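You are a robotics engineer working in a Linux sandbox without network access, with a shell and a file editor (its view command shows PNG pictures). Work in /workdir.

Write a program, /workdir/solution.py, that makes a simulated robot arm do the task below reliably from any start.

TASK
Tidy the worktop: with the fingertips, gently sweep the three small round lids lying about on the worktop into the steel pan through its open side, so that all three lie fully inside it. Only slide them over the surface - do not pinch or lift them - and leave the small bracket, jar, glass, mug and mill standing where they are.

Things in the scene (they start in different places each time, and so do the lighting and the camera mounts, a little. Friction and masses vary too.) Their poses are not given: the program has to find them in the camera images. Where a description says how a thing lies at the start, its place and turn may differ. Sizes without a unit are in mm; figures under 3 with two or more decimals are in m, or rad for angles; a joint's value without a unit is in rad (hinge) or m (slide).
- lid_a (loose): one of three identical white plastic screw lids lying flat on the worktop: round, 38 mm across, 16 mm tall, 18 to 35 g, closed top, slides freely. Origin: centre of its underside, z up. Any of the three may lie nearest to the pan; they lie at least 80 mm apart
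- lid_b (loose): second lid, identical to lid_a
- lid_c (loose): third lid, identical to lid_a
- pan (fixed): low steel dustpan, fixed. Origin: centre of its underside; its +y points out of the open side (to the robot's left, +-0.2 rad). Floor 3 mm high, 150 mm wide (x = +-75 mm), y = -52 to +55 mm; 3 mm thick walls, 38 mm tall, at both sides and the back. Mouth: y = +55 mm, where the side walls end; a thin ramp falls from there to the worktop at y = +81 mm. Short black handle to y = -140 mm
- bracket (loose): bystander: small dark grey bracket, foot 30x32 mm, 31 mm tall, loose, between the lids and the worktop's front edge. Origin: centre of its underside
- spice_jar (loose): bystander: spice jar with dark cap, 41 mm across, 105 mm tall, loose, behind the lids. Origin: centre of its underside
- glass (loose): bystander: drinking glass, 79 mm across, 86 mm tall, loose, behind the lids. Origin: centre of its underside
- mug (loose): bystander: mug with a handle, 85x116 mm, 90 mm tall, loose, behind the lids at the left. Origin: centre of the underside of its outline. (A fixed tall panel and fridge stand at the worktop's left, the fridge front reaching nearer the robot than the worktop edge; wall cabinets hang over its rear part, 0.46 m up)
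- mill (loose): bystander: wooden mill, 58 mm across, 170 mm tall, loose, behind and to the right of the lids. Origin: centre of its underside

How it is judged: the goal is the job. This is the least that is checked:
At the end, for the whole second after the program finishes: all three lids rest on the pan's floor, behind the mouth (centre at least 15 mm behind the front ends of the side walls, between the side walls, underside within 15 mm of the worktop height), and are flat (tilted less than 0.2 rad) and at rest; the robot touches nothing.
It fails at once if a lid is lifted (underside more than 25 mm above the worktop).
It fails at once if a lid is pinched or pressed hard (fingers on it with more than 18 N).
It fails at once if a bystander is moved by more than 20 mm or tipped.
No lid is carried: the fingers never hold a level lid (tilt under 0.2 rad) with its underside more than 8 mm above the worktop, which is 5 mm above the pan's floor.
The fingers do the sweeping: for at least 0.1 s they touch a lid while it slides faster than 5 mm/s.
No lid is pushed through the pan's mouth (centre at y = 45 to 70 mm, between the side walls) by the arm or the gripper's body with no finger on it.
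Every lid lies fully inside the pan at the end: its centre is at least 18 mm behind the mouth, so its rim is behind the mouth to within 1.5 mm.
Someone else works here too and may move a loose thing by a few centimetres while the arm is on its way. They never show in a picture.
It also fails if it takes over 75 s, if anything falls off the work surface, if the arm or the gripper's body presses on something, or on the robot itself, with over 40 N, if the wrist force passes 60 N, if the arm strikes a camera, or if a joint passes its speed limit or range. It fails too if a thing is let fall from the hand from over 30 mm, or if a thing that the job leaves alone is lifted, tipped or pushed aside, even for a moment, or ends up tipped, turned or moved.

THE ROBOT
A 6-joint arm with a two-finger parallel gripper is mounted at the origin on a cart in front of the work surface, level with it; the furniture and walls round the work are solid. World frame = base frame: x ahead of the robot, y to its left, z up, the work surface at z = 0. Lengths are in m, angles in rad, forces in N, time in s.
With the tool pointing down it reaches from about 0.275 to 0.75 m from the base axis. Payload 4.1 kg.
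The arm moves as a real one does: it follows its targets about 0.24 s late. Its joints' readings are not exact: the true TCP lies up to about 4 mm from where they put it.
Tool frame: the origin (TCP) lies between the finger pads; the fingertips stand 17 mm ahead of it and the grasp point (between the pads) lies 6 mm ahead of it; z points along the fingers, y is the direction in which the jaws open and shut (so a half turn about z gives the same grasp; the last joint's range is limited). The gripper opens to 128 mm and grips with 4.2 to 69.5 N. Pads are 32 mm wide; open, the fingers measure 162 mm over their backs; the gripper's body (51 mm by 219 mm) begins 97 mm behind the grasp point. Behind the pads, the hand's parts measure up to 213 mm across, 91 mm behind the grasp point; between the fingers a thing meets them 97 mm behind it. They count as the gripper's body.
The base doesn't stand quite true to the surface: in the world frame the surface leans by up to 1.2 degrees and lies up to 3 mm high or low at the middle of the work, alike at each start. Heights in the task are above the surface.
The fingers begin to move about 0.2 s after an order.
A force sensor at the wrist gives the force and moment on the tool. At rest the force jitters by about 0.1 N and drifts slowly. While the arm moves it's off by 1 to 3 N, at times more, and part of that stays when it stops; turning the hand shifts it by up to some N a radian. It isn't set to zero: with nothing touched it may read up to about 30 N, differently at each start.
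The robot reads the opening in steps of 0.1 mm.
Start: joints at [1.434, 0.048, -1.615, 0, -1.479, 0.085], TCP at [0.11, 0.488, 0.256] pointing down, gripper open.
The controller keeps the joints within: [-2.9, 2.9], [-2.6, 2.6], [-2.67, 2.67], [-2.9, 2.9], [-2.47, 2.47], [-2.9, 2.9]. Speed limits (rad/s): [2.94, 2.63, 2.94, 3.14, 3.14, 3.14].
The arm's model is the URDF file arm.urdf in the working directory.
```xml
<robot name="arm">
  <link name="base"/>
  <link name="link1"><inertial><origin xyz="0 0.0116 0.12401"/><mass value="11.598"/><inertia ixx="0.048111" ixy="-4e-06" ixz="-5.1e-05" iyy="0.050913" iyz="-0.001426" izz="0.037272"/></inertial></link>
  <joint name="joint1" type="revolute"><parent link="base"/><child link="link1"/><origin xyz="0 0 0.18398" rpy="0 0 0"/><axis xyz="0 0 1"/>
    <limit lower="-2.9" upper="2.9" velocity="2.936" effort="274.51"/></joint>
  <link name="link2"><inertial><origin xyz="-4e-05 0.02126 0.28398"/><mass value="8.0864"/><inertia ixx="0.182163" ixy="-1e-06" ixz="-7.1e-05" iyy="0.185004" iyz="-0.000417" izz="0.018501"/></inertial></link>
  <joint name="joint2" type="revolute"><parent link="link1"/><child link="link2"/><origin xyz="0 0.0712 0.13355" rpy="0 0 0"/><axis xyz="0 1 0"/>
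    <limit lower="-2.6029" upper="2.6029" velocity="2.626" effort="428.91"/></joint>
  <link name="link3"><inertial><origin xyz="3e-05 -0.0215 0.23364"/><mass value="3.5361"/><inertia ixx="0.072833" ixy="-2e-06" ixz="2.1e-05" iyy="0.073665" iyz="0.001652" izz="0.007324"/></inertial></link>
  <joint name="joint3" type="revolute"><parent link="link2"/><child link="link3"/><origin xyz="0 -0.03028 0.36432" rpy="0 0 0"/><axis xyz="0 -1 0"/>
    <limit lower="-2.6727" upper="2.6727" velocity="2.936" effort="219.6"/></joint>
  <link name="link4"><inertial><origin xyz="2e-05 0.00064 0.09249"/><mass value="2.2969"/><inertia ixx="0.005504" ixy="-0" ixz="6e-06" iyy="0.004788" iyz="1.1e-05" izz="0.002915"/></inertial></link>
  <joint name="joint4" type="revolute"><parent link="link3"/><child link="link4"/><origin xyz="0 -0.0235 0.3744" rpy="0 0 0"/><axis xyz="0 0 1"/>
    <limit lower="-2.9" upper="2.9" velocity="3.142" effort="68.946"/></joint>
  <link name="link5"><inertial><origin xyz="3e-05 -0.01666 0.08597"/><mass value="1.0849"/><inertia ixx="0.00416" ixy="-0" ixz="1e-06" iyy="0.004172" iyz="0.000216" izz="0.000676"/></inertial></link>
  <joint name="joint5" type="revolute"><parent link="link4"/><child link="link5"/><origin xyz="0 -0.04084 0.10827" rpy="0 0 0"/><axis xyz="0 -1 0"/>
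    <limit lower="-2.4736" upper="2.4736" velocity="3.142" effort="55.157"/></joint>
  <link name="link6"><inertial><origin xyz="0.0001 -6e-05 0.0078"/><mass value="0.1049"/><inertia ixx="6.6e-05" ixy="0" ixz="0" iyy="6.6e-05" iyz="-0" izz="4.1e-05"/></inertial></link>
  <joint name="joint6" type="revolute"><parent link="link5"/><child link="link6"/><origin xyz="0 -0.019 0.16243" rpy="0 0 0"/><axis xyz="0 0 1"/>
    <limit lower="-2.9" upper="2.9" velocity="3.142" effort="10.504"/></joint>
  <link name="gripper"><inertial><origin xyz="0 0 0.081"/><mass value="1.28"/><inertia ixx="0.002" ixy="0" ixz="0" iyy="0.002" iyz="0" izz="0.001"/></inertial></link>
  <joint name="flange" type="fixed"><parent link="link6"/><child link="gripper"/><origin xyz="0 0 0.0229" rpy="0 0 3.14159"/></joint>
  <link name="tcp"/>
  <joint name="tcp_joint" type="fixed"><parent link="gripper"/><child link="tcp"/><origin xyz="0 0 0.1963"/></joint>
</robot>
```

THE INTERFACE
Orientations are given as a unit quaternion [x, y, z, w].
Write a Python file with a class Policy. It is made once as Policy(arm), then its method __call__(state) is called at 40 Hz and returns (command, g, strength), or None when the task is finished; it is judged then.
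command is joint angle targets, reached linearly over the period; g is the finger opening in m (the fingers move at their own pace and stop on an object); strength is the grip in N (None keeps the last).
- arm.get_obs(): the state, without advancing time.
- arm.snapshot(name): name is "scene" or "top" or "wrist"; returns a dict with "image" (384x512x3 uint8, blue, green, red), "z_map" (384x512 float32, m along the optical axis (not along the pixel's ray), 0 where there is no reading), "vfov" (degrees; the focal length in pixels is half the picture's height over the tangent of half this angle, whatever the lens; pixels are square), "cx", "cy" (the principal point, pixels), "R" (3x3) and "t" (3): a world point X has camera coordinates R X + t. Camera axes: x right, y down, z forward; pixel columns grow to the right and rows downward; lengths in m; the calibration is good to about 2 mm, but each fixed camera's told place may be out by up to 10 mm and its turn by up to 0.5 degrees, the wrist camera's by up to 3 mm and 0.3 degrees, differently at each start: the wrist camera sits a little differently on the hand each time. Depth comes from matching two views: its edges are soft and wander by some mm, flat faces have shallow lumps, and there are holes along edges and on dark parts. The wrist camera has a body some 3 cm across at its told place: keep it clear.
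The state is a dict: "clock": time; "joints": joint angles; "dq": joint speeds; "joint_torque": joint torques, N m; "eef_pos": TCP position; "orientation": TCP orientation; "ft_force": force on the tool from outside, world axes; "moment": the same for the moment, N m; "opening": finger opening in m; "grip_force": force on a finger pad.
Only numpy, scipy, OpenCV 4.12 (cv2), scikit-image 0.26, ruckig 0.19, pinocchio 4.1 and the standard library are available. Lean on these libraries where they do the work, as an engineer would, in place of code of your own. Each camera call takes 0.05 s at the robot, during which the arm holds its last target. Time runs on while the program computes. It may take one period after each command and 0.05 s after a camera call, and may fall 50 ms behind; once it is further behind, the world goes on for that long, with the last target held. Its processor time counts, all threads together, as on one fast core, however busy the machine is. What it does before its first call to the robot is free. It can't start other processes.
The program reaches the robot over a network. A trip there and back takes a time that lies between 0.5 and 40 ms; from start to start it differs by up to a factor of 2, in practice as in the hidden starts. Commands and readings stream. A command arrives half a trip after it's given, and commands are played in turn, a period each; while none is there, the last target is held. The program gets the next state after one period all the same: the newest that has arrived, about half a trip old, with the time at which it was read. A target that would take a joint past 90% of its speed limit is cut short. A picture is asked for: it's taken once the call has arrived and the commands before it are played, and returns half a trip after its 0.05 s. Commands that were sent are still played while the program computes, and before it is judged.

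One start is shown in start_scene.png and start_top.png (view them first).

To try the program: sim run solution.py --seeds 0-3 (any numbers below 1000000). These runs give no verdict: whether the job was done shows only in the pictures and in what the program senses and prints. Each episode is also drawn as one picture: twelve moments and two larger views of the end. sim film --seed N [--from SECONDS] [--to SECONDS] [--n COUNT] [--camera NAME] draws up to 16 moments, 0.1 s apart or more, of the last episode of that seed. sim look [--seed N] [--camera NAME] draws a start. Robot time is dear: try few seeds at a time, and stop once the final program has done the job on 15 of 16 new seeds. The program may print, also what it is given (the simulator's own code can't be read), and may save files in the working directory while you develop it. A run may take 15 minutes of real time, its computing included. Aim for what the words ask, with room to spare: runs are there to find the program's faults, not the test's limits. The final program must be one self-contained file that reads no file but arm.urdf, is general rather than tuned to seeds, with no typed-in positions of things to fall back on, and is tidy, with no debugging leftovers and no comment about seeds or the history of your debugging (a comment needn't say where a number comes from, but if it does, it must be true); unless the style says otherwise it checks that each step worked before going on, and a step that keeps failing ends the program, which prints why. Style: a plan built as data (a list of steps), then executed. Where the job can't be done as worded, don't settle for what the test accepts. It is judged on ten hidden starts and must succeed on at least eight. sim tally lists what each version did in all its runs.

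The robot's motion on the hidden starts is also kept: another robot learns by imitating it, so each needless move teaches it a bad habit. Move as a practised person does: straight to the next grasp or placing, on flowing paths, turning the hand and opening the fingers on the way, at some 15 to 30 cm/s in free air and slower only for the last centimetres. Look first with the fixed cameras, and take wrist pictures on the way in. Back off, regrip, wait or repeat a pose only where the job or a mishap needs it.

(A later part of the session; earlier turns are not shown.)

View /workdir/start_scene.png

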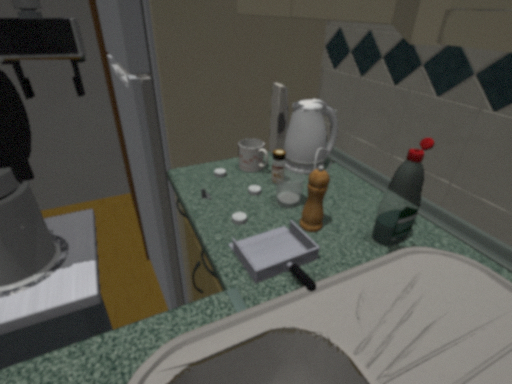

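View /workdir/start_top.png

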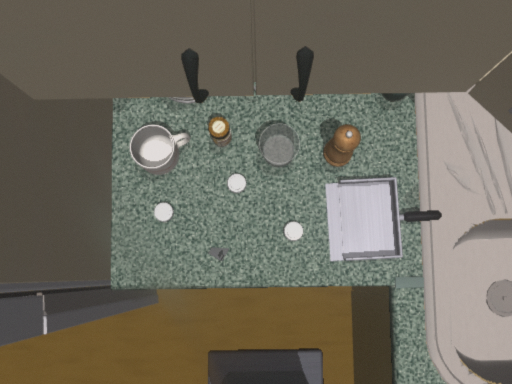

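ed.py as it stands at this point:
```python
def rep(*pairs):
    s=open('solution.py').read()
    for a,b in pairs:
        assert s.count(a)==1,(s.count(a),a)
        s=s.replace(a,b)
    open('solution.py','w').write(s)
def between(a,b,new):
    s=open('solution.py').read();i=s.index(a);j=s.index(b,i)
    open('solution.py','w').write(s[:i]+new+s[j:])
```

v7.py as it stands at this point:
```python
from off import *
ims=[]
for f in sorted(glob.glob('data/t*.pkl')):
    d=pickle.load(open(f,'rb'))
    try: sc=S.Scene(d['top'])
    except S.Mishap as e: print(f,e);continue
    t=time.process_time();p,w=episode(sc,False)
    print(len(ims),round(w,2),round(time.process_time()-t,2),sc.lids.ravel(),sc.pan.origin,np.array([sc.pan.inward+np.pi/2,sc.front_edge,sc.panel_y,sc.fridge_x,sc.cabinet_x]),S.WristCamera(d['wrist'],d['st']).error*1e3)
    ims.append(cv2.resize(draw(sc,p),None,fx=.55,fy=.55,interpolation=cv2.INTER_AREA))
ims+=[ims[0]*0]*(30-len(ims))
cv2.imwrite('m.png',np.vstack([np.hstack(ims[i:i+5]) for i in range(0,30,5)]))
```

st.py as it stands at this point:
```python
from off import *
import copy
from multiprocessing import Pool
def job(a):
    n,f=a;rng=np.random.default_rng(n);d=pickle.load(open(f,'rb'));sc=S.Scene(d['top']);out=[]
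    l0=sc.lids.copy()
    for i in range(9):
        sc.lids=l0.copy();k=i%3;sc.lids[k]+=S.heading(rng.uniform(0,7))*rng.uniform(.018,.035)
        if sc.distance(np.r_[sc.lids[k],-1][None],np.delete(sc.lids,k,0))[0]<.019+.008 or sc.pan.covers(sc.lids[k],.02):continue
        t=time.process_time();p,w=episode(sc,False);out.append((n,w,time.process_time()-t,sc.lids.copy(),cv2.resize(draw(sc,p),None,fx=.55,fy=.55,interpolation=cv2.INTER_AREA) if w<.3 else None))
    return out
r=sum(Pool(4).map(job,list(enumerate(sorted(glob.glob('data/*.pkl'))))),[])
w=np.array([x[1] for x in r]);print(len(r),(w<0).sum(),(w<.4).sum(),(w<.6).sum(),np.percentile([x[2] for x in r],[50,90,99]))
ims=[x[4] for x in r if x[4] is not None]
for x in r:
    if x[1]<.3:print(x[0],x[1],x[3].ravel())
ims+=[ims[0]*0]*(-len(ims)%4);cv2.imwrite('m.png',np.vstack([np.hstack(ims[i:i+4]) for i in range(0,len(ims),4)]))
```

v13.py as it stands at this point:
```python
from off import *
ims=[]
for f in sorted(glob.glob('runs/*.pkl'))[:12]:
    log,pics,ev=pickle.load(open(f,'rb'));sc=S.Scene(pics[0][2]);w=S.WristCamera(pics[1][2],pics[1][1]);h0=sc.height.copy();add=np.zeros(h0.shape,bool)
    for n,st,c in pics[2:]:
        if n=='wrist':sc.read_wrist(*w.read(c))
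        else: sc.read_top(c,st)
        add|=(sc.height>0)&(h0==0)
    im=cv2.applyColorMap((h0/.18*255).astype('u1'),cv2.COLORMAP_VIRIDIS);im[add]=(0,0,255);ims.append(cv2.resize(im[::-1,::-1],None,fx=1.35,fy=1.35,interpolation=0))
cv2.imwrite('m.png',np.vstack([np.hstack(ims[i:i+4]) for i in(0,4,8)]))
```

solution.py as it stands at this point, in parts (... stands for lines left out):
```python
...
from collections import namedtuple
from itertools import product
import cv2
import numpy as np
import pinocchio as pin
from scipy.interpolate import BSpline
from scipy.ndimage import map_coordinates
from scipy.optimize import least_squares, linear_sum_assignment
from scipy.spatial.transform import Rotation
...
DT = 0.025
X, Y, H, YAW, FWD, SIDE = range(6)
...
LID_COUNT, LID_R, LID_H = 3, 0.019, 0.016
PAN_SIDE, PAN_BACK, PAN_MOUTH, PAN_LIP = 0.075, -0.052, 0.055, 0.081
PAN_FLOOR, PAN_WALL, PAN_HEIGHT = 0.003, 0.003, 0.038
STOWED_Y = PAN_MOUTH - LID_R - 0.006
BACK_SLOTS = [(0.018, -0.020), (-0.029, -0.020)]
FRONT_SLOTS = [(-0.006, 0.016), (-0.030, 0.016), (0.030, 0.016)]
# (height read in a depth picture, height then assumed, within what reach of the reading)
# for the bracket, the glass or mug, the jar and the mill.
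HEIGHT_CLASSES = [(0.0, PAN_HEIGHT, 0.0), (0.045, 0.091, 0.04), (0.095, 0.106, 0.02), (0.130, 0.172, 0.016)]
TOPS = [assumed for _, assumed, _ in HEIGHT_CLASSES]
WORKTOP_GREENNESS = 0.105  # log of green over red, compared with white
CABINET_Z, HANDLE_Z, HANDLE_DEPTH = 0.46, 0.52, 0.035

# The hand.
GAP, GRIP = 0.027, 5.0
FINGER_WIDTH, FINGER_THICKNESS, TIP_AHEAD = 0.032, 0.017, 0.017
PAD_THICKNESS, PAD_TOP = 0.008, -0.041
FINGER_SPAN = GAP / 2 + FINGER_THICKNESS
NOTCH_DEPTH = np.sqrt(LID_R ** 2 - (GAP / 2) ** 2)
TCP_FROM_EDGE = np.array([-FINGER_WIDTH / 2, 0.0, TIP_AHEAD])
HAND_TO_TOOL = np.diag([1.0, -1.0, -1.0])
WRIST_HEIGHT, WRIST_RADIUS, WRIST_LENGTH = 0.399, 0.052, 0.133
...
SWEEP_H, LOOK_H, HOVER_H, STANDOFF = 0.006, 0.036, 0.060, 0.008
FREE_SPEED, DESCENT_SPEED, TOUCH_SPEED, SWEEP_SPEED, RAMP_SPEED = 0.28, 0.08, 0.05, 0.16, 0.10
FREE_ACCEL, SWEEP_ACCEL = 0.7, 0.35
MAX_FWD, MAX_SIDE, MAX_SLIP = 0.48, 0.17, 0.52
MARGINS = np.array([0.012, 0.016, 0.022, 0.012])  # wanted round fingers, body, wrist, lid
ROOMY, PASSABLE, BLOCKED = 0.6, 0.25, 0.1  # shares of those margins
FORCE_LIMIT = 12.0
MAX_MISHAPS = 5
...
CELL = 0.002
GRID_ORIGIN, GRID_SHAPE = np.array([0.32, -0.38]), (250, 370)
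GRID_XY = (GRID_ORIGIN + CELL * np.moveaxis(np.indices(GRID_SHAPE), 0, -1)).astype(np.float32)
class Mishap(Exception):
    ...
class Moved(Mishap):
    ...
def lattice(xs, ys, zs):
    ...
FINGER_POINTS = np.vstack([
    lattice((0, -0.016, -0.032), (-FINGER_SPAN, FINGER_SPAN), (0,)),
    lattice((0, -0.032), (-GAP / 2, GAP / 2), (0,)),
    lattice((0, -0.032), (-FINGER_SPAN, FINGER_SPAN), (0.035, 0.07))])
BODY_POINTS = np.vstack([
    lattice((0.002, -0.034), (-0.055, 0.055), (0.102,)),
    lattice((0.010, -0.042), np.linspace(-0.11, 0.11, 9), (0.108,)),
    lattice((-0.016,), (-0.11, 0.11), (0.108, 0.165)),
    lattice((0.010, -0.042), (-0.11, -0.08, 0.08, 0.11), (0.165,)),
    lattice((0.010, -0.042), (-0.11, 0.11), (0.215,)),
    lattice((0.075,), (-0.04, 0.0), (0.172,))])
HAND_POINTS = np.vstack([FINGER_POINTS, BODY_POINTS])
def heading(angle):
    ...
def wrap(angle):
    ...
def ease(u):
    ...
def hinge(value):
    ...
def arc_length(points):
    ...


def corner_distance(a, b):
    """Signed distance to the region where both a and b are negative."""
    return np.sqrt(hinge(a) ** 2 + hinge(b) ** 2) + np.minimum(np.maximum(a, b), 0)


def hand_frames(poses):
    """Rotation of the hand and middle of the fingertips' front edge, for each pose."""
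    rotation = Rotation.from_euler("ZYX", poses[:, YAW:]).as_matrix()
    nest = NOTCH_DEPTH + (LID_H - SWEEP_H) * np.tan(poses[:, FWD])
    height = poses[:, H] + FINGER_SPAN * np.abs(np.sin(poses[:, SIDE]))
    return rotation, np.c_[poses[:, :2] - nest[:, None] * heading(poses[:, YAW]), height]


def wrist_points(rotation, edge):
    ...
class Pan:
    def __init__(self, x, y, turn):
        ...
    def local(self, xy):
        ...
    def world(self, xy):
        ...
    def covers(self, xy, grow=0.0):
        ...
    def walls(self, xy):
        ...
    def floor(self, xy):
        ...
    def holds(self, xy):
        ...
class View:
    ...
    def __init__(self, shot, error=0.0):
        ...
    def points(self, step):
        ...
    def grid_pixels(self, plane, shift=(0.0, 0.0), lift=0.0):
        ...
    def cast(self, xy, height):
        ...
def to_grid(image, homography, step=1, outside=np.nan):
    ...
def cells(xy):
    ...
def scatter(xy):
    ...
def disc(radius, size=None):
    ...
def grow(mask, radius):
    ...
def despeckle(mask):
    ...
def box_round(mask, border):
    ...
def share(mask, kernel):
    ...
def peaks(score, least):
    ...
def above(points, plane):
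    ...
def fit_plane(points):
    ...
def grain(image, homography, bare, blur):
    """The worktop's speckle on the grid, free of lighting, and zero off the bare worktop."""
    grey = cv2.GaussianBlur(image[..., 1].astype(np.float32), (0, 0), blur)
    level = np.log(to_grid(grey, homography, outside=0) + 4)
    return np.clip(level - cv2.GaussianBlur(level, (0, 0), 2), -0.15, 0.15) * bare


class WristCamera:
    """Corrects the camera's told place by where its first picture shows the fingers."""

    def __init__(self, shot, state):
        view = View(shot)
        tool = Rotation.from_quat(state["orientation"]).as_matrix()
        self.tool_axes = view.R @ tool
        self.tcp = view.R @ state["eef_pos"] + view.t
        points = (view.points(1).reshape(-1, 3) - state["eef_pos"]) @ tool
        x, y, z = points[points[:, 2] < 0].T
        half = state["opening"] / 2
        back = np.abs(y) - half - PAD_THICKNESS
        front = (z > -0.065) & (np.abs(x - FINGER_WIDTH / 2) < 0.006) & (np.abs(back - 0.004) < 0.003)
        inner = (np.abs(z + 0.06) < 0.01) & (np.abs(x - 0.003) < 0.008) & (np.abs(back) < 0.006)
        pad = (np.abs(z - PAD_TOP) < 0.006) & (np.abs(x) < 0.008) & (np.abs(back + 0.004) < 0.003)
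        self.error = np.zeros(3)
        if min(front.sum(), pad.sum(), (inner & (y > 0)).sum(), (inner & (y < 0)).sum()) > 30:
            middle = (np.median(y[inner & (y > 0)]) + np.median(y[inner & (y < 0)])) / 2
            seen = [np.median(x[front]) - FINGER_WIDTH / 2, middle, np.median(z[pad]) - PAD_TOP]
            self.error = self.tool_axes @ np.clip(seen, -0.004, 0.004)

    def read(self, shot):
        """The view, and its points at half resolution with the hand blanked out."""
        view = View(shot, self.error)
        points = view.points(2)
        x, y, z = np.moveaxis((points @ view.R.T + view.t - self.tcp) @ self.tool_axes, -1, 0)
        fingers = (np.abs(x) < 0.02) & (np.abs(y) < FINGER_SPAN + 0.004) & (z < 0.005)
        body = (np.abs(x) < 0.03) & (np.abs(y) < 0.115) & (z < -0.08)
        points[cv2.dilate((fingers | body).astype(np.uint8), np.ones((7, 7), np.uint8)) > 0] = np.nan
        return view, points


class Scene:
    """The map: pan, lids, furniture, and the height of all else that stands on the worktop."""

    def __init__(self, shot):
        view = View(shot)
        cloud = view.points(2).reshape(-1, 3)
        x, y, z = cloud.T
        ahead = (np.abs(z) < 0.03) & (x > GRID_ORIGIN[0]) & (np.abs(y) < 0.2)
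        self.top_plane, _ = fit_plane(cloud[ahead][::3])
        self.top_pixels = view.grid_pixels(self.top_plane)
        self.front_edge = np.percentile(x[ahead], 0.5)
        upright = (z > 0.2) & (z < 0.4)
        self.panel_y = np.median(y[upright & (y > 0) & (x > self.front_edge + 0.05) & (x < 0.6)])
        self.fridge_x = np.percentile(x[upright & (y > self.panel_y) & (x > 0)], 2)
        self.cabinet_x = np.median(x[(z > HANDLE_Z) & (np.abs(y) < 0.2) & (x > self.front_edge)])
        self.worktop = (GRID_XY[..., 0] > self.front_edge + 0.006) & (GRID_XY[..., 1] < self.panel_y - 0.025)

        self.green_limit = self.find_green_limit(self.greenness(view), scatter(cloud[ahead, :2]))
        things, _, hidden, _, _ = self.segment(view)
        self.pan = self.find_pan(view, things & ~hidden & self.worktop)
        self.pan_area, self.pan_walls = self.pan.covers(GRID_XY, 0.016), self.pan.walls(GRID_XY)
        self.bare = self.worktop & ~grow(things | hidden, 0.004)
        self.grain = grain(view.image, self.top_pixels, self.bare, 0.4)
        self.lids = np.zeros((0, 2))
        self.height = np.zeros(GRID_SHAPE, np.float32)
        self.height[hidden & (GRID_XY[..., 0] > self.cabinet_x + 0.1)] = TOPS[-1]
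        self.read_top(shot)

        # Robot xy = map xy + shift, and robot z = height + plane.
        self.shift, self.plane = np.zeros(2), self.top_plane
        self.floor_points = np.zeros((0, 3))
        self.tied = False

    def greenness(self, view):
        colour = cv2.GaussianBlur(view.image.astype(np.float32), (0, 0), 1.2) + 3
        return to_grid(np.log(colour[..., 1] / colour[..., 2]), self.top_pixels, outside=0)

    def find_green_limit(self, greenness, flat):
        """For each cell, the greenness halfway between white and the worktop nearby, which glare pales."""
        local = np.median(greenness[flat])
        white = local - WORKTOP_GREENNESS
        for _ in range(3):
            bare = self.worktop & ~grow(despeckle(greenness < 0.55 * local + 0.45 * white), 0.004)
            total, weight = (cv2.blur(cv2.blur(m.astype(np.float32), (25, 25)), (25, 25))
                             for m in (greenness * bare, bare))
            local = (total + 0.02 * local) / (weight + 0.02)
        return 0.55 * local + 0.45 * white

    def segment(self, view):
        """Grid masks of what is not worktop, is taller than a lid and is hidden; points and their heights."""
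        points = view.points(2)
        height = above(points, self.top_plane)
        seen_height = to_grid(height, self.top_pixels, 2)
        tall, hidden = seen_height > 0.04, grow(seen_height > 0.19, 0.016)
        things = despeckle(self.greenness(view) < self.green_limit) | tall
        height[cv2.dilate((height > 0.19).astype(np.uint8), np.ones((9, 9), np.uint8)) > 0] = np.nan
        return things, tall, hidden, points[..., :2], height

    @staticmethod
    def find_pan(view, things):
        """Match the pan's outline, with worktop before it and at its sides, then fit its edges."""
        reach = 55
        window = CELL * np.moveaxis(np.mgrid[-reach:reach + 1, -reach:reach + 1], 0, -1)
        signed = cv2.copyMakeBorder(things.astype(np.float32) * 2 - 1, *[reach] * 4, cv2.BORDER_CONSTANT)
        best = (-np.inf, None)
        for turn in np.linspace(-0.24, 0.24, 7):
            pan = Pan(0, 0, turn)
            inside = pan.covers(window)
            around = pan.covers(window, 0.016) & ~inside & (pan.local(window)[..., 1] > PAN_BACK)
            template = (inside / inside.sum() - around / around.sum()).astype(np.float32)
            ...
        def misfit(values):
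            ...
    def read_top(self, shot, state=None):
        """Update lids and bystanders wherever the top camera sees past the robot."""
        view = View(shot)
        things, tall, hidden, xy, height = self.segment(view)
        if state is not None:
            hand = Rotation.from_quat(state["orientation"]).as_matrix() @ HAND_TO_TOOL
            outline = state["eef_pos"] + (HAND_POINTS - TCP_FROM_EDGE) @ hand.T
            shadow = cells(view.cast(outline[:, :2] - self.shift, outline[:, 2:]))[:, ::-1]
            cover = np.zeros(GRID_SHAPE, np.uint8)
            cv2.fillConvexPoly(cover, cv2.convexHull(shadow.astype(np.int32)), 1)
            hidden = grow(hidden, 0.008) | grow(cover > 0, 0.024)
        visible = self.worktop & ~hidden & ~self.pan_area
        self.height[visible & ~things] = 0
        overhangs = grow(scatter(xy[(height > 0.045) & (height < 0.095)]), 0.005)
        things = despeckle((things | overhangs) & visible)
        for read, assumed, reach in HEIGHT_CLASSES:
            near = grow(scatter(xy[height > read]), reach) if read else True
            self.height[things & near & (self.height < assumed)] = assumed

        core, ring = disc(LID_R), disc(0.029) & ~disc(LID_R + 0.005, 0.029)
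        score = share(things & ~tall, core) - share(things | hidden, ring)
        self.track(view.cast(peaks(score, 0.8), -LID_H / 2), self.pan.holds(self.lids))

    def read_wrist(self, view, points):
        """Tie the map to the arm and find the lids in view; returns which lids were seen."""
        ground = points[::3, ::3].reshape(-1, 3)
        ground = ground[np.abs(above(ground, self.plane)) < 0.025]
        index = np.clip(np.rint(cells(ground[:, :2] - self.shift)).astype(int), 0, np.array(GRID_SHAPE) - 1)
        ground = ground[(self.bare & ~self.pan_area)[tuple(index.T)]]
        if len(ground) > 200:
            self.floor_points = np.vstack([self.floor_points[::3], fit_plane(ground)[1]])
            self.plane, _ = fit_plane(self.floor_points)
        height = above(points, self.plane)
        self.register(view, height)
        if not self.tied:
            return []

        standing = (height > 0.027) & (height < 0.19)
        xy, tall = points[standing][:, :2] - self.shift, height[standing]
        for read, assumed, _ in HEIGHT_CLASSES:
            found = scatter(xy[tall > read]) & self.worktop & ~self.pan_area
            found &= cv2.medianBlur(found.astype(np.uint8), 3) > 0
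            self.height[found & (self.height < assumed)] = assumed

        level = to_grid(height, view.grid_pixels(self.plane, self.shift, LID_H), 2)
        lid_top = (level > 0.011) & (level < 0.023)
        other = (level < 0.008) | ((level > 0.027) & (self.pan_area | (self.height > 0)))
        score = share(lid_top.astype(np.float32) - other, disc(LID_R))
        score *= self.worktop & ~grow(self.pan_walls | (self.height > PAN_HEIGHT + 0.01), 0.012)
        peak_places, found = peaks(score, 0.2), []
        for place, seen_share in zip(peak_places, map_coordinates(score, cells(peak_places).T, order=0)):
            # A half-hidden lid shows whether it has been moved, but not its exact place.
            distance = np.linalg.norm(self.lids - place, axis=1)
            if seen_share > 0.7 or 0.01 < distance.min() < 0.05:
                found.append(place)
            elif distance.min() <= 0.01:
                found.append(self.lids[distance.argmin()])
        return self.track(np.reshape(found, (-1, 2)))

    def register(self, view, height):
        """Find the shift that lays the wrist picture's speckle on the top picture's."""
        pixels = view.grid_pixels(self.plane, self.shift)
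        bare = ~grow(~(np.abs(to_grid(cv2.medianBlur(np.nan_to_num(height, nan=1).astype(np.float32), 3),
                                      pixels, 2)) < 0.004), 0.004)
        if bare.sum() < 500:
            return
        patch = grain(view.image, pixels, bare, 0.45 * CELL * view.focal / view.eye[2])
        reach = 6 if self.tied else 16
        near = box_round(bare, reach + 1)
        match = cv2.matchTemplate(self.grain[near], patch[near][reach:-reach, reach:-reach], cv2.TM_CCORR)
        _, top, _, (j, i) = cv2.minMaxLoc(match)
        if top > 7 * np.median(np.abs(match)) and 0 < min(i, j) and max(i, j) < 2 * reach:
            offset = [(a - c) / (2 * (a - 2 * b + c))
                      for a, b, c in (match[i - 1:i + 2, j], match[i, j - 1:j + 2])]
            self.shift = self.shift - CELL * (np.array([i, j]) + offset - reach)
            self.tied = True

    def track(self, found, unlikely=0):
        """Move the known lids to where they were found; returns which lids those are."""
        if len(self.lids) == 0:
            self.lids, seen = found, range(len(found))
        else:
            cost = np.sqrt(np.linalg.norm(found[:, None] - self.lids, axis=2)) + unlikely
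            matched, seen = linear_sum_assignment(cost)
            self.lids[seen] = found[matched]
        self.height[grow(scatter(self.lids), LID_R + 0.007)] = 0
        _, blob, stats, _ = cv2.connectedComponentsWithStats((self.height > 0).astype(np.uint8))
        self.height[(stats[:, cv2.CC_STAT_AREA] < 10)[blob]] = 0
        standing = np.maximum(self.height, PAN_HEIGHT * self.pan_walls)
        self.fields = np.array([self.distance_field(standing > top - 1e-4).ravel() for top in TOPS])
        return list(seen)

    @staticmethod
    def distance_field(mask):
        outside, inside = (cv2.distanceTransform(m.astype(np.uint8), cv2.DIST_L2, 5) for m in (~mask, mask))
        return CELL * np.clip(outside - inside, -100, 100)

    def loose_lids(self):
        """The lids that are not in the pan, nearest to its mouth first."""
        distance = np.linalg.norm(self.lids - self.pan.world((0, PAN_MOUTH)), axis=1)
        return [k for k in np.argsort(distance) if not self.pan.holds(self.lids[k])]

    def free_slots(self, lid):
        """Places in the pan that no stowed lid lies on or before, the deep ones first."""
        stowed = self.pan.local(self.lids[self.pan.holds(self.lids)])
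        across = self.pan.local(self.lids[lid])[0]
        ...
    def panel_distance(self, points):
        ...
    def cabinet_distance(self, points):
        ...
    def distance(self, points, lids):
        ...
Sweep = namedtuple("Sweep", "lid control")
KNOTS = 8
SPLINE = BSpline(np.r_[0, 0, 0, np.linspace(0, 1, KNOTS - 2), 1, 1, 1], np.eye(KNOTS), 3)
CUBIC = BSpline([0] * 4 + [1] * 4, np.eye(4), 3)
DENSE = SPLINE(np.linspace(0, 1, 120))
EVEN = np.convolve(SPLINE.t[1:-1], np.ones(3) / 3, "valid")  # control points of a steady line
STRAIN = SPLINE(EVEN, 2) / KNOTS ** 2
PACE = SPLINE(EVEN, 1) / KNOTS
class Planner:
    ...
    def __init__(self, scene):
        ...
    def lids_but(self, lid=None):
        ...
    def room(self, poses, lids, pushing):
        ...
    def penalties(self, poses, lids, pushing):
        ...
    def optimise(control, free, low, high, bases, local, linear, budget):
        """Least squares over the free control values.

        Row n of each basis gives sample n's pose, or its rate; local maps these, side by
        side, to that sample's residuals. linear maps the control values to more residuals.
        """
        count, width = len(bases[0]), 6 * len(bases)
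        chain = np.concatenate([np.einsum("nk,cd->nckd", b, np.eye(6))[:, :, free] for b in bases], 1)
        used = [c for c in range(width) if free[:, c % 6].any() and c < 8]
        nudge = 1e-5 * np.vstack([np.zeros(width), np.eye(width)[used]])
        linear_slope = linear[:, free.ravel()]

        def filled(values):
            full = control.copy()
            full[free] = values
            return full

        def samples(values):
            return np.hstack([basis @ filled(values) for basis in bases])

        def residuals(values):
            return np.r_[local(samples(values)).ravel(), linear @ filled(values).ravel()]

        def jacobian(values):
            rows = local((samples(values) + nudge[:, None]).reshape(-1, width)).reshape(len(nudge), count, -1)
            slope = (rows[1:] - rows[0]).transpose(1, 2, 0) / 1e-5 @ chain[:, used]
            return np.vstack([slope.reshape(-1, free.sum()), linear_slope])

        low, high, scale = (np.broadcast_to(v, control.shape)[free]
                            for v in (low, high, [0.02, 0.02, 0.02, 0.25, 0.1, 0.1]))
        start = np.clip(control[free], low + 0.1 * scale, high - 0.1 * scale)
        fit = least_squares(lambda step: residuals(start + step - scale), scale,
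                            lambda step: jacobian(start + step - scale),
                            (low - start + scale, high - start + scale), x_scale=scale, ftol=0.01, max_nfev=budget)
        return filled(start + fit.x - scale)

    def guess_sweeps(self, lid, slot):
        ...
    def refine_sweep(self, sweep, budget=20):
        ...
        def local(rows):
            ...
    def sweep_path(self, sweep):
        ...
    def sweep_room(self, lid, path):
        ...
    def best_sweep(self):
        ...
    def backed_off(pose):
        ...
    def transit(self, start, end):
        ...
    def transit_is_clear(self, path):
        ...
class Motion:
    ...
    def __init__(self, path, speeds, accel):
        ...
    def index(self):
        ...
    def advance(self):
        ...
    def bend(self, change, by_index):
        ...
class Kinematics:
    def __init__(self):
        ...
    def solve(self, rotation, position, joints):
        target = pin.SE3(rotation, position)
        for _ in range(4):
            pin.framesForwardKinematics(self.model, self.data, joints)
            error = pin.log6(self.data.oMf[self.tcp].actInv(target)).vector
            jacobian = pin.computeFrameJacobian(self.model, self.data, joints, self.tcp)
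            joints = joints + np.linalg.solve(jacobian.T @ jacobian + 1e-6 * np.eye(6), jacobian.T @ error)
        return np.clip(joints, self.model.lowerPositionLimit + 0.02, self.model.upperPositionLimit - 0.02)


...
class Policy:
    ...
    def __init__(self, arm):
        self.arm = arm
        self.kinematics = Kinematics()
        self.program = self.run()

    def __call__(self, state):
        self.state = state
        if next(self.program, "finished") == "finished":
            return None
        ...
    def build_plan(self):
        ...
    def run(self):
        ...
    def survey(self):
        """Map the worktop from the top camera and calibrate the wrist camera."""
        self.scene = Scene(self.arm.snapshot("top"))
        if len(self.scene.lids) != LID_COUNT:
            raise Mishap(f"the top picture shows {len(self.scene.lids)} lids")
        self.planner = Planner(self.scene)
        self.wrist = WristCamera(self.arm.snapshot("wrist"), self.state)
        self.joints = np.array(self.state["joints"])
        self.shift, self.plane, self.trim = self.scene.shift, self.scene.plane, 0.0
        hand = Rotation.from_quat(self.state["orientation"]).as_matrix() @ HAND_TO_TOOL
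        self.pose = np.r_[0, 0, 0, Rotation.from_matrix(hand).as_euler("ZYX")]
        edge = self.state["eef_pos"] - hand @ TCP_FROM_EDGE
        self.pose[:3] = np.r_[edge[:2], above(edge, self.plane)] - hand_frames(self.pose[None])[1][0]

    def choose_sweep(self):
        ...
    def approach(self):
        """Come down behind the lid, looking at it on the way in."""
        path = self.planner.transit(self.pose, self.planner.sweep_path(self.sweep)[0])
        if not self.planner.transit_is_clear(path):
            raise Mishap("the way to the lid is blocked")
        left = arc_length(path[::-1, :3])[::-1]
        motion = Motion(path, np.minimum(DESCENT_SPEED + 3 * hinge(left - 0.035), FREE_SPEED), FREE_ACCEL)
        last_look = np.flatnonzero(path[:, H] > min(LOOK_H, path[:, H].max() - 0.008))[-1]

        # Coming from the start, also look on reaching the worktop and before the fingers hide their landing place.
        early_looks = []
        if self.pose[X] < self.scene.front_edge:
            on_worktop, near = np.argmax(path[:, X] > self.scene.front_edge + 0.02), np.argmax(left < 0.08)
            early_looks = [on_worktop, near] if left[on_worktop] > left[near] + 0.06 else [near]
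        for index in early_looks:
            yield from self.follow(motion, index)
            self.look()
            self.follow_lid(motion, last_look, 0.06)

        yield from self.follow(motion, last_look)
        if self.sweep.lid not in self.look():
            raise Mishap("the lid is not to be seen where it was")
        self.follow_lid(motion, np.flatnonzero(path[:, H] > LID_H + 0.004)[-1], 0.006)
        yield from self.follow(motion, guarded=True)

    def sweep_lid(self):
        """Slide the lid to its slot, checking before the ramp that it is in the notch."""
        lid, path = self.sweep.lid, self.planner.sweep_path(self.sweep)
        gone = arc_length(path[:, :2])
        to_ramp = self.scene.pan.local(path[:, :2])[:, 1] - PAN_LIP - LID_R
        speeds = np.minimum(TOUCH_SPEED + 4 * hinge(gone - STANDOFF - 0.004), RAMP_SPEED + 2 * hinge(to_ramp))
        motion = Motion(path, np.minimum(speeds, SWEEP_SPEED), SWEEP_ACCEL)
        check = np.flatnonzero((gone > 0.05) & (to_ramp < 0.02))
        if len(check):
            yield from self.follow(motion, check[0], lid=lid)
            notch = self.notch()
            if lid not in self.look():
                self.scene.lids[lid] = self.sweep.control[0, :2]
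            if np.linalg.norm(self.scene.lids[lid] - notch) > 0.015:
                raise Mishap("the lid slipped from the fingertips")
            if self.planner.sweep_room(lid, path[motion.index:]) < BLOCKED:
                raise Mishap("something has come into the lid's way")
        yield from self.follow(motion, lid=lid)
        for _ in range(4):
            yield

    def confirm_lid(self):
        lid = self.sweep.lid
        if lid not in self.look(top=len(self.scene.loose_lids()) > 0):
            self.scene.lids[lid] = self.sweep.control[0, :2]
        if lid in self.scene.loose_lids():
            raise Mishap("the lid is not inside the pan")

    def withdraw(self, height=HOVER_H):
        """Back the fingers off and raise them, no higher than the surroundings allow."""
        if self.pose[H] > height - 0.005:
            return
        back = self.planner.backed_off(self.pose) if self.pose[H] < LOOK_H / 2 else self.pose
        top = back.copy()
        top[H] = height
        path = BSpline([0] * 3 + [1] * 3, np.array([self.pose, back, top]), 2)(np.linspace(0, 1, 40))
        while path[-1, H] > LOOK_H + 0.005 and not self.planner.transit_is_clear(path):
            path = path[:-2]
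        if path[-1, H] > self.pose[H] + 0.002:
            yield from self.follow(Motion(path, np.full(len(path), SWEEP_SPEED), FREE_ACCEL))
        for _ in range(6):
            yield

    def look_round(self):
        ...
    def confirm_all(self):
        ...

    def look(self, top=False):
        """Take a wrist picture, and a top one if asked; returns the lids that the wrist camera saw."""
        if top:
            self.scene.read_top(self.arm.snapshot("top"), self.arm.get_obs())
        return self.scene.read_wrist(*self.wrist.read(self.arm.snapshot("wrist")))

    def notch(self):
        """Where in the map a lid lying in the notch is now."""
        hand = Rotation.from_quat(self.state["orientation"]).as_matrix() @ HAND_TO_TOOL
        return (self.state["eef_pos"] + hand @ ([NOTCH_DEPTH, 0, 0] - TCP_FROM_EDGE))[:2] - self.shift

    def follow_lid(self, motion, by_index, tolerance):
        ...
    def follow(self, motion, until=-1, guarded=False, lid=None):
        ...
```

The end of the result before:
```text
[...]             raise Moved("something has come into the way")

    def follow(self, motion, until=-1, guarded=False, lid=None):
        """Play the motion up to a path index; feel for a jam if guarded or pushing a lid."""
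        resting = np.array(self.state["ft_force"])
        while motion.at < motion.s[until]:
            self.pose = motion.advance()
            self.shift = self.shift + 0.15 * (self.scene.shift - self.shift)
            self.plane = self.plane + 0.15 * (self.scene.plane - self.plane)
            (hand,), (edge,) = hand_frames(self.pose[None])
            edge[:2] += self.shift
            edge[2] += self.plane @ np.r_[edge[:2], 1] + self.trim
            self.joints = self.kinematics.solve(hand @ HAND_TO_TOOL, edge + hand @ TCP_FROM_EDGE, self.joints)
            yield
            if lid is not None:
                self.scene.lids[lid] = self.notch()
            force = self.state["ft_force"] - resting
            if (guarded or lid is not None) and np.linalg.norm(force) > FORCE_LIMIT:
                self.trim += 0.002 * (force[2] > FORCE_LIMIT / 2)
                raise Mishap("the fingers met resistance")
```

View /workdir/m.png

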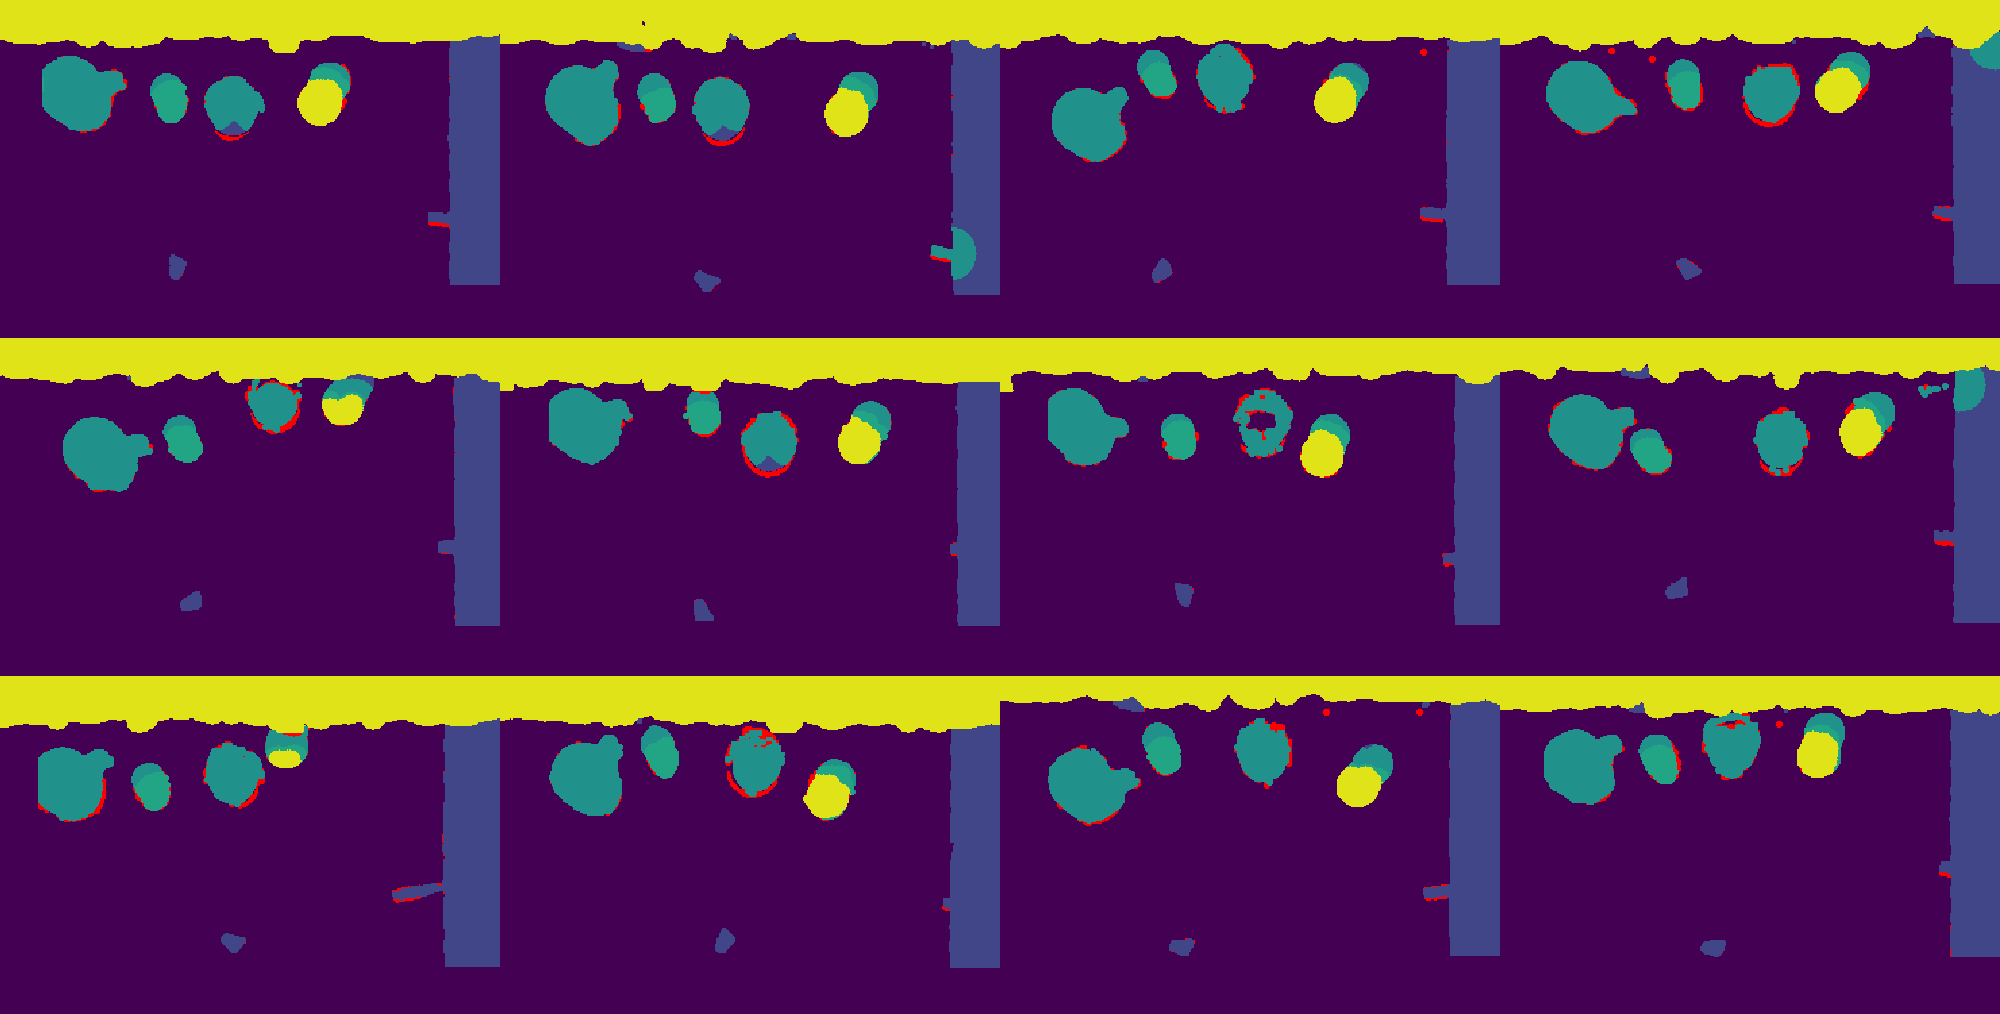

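```bash
cd /workdir; python3 - <<'E'
from ed import *
between("        overhangs = grow","    def read_wrist",'''        things = despeckle(things & visible)

        core, ring = disc(LID_R), disc(0.029) & ~disc(LID_R + 0.005, 0.029)
        score = share(things & ~tall, core) - share(things | hidden, ring)
        self.track(view.cast(peaks(score, 0.8), -LID_H / 2), self.pan.holds(self.lids))

        things &= ~self.lid_area()
        for read, assumed, reach in HEIGHT_CLASSES:
            near = grow(scatter(xy[height > read]), reach) if read else True
            self.mark(things & near, assumed)
        # The glass's thin rim does not show from above, and overhangs the bottom, which does.
        hollow = things & ~tall & (self.height == TOPS[1]) & ~grow(self.height > TOPS[1], 0.012)
        self.mark(grow(despeckle(hollow), GLASS_OVERHANG) & visible, TOPS[1])
        self.update_fields()

''')
between("        standing = (height > 0.027)","        level = to_grid",'''        standing = (height > 0.027) & (height < TALLEST)
        xy, heights = points[standing][:, :2] - self.shift, height[standing]
        for read, assumed, _ in HEIGHT_CLASSES:
            filled = cv2.medianBlur(scatter(xy[heights > read]).astype(np.uint8), 3) > 0
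            self.mark(filled & self.worktop & ~self.pan_area, assumed)

''')
between("    def track(self","    @staticmethod\n    def distance_field",'''    def track(self, found, unlikely=0):
        """Move the known lids to where they were found; returns which lids those are."""
        if len(self.lids) == 0:
            self.lids = found
        cost = np.sqrt(np.linalg.norm(found[:, None] - self.lids, axis=2)) + unlikely
        matched, seen = linear_sum_assignment(cost)
        self.lids[seen] = found[matched]
        return list(seen)

    def lid_area(self):
        return grow(scatter(self.lids), LID_R + 0.007)

    def mark(self, mask, height):
        self.height[mask & (self.height < height)] = height

    def update_fields(self):
        """Clear lids and specks from the heights, then get the distance to things of each height."""
        self.height[self.lid_area()] = 0
        _, blob, stats, _ = cv2.connectedComponentsWithStats((self.height > 0).astype(np.uint8))
        self.height[(stats[:, cv2.CC_STAT_AREA] < 10)[blob]] = 0
        standing = np.maximum(self.height, PAN_HEIGHT * self.pan_walls)
        self.fields = [self.distance_field(standing >= top).ravel() for top in TOPS]

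''')
rep(("        return self.track(np.reshape(found, (-1, 2)))\n","        seen = self.track(np.reshape(found, (-1, 2)))\n        self.update_fields()\n        return seen\n"),
("self.height = np.zeros(GRID_SHAPE, np.float32)","self.height = np.zeros(GRID_SHAPE)"),
("(self.height > PAN_HEIGHT + 0.01)","(self.height > PAN_HEIGHT)"),
("(0.045, 0.091, 0.04)","(0.045, 0.091, 0.055)"),
("WORKTOP_GREENNESS = 0.105","TALLEST, GLASS_OVERHANG = 0.19, 0.012\nWORKTOP_GREENNESS = 0.105"),
("grow(seen_height > 0.19,","grow(seen_height > TALLEST,"),("(height > 0.19)","(height > TALLEST)"),
("def hand_frames(poses):",'''def hand_rotation(state):
    return Rotation.from_quat(state["orientation"]).as_matrix() @ HAND_TO_TOOL


def hand_frames(poses):'''),
('''            hand = Rotation.from_quat(state["orientation"]).as_matrix() @ HAND_TO_TOOL
            outline = state["eef_pos"] + (HAND_POINTS - TCP_FROM_EDGE) @ hand.T''','''            outline = state["eef_pos"] + (HAND_POINTS - TCP_FROM_EDGE) @ hand_rotation(state).T'''),
('''        hand = Rotation.from_quat(self.state["orientation"]).as_matrix() @ HAND_TO_TOOL
        self.pose''','''        hand = hand_rotation(self.state)
        self.pose'''),
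('''        hand = Rotation.from_quat(self.state["orientation"]).as_matrix() @ HAND_TO_TOOL
        return (self.state["eef_pos"] + hand @ ([NOTCH_DEPTH, 0, 0] - TCP_FROM_EDGE))[:2] - self.shift''','''        from_tcp = hand_rotation(self.state) @ ([NOTCH_DEPTH, 0, 0] - TCP_FROM_EDGE)
        return (self.state["eef_pos"] + from_tcp)[:2] - self.shift'''),
('''        bare = ~grow(~(np.abs(to_grid(cv2.medianBlur(np.nan_to_num(height, nan=1).astype(np.float32), 3),
                                      pixels, 2)) < 0.004), 0.004)
''','''        smooth = cv2.medianBlur(np.nan_to_num(height, nan=1).astype(np.float32), 3)
        bare = ~grow(np.abs(to_grid(smooth, pixels, 2, outside=1)) > 0.004, 0.004)
'''),
('''        for _ in range(4):
            yield
''','''        yield from self.catch_up(0.1)
'''),
('''        for _ in range(6):
            yield
''','''        yield from self.catch_up(0.15)
'''),
('''    def notch(self):''','''    @staticmethod
    def catch_up(seconds):
        """Hold the last target while the lagging arm closes in on it."""
        for _ in range(round(seconds / DT)):
            yield

    def notch(self):'''),
("        self.program = self.run()\n","""        self.program = self.run()
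        self.state = self.joints = self.pose = self.sweep = None
        self.scene = self.planner = self.wrist = None
        # The map-to-robot correction in use, which glides to the scene's, and extra fingertip height.
        self.shift, self.plane, self.trim = None, None, 0.0
"""),
("self.shift, self.plane, self.trim = self.scene.shift, self.scene.plane, 0.0","self.shift, self.plane = self.scene.shift, self.scene.plane"),
("""        used = [c for c in range(width) if free[:, c % 6].any() and c < 8]
""","""        used = [c for c in range(min(width, 6 + H)) if free[:, c % 6].any()]  # of the rates, only x and y count
"""),
("""        start = np.clip(control[free]""","""        # The solver sizes its first step by the start values, so they are offset to equal the scales.
        start = np.clip(control[free]"""),
("        # Coming from the start, also look on reaching the worktop and before the fingers hide their landing place.\n","        # On the first way in, also look on reaching the worktop, and before the fingers hide where they land.\n"),
("    def confirm_lid(self):\n",'    def confirm_lid(self):\n        """Check that the lid is in, and look over what is left to do."""\n'),
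)
E
python3 v7.py | awk '$2<0.8' | cut -c1-80; python3 st.py | grep -v 'no clear'; python3 v13.py; awk 'length>118' solution.py; wc -l solution.py
```

View /workdir/m.png

```text
1003 solution.py
Traceback (most recent call last):
  File "/workdir/v7.py", line 5, in <module>
    try: sc=S.Scene(d['top'])
            ~~~~~~~^^^^^^^^^^
  File "/workdir/solution.py", line 351, in __init__
    self.read_top(shot)
    ~~~~~~~~~~~~~^^^^^^
  File "/workdir/solution.py", line 434, in read_top
    self.track(view.cast(peaks(score, 0.8), -LID_H / 2), self.pan.holds(self.lids))
    ~~~~~~~~~~^^^^^^^^^^^^^^^^^^^^^^^^^^^^^^^^^^^^^^^^^^^^^^^^^^^^^^^^^^^^^^^^^^^^^
  File "/workdir/solution.py", line 504, in track
    cost = np.sqrt(np.linalg.norm(found[:, None] - self.lids, axis=2)) + unlikely
           ~~~~~~~~~~~~~~~~~~~~~~~~~~~~~~~~~~~~~~~~~~~~~~~~~~~~~~~~~~~~^~~~~~~~~~
ValueError: operands could not be broadcast together with shapes (3,3) (0,) 
multiprocessing.pool.RemoteTraceback: 
"""
Traceback (most recent call last):
  File "/workdir/st.py", line 5, in job
    n,f=a;rng=np.random.default_rng(n);d=pickle.load(open(f,'rb'));sc=S.Scene(d['top']);out=[]
                                                                      ~~~~~~~^^^^^^^^^^
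  File "/workdir/solution.py", line 351, in __init__
    self.read_top(shot)
    ~~~~~~~~~~~~~^^^^^^
  File "/workdir/solution.py", line 434, in read_top
    self.track(view.cast(peaks(score, 0.8), -LID_H / 2), self.pan.holds(self.lids))
    ~~~~~~~~~~^^^^^^^^^^^^^^^^^^^^^^^^^^^^^^^^^^^^^^^^^^^^^^^^^^^^^^^^^^^^^^^^^^^^^
  File "/workdir/solution.py", line 504, in track
    cost = np.sqrt(np.linalg.norm(found[:, None] - self.lids, axis=2)) + unlikely
           ~~~~~~~~~~~~~~~~~~~~~~~~~~~~~~~~~~~~~~~~~~~~~~~~~~~~~~~~~~~~^~~~~~~~~~
ValueError: operands could not be broadcast together with shapes (3,3) (0,) 
"""

The above exception was the direct cause of the following exception:

Traceback (most recent call last):
  File "/workdir/st.py", line 12, in <module>
    r=sum(Pool(4).map(job,list(enumerate(sorted(glob.glob('data/*.pkl'))))),[])
          ~~~~~~~~~~~^^^^^^^^^^^^^^^^^^^^^^^^^^^^^^^^^^^^^^^^^^^^^^^^^^^^^^
ValueError: operands could not be broadcast together with shapes (3,3) (0,) 
Traceback (most recent call last):
  File "/workdir/v13.py", line 4, in <module>
    log,pics,ev=pickle.load(open(f,'rb'));sc=S.Scene(pics[0][2]);w=S.WristCamera(pics[1][2],pics[1][1]);h0=sc.height.copy();add=np.zeros(h0.shape,bool)
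                                             ~~~~~~~^^^^^^^^^^^^
  File "/workdir/solution.py", line 351, in __init__
    self.read_top(shot)
    ~~~~~~~~~~~~~^^^^^^
  File "/workdir/solution.py", line 434, in read_top
    self.track(view.cast(peaks(score, 0.8), -LID_H / 2), self.pan.holds(self.lids))
    ~~~~~~~~~~^^^^^^^^^^^^^^^^^^^^^^^^^^^^^^^^^^^^^^^^^^^^^^^^^^^^^^^^^^^^^^^^^^^^^
  File "/workdir/solution.py", line 504, in track
    cost = np.sqrt(np.linalg.norm(found[:, None] - self.lids, axis=2)) + unlikely
           ~~~~~~~~~~~~~~~~~~~~~~~~~~~~~~~~~~~~~~~~~~~~~~~~~~~~~~~~~~~~^~~~~~~~~~
ValueError: operands could not be broadcast together with shapes (3,3) (0,)
```

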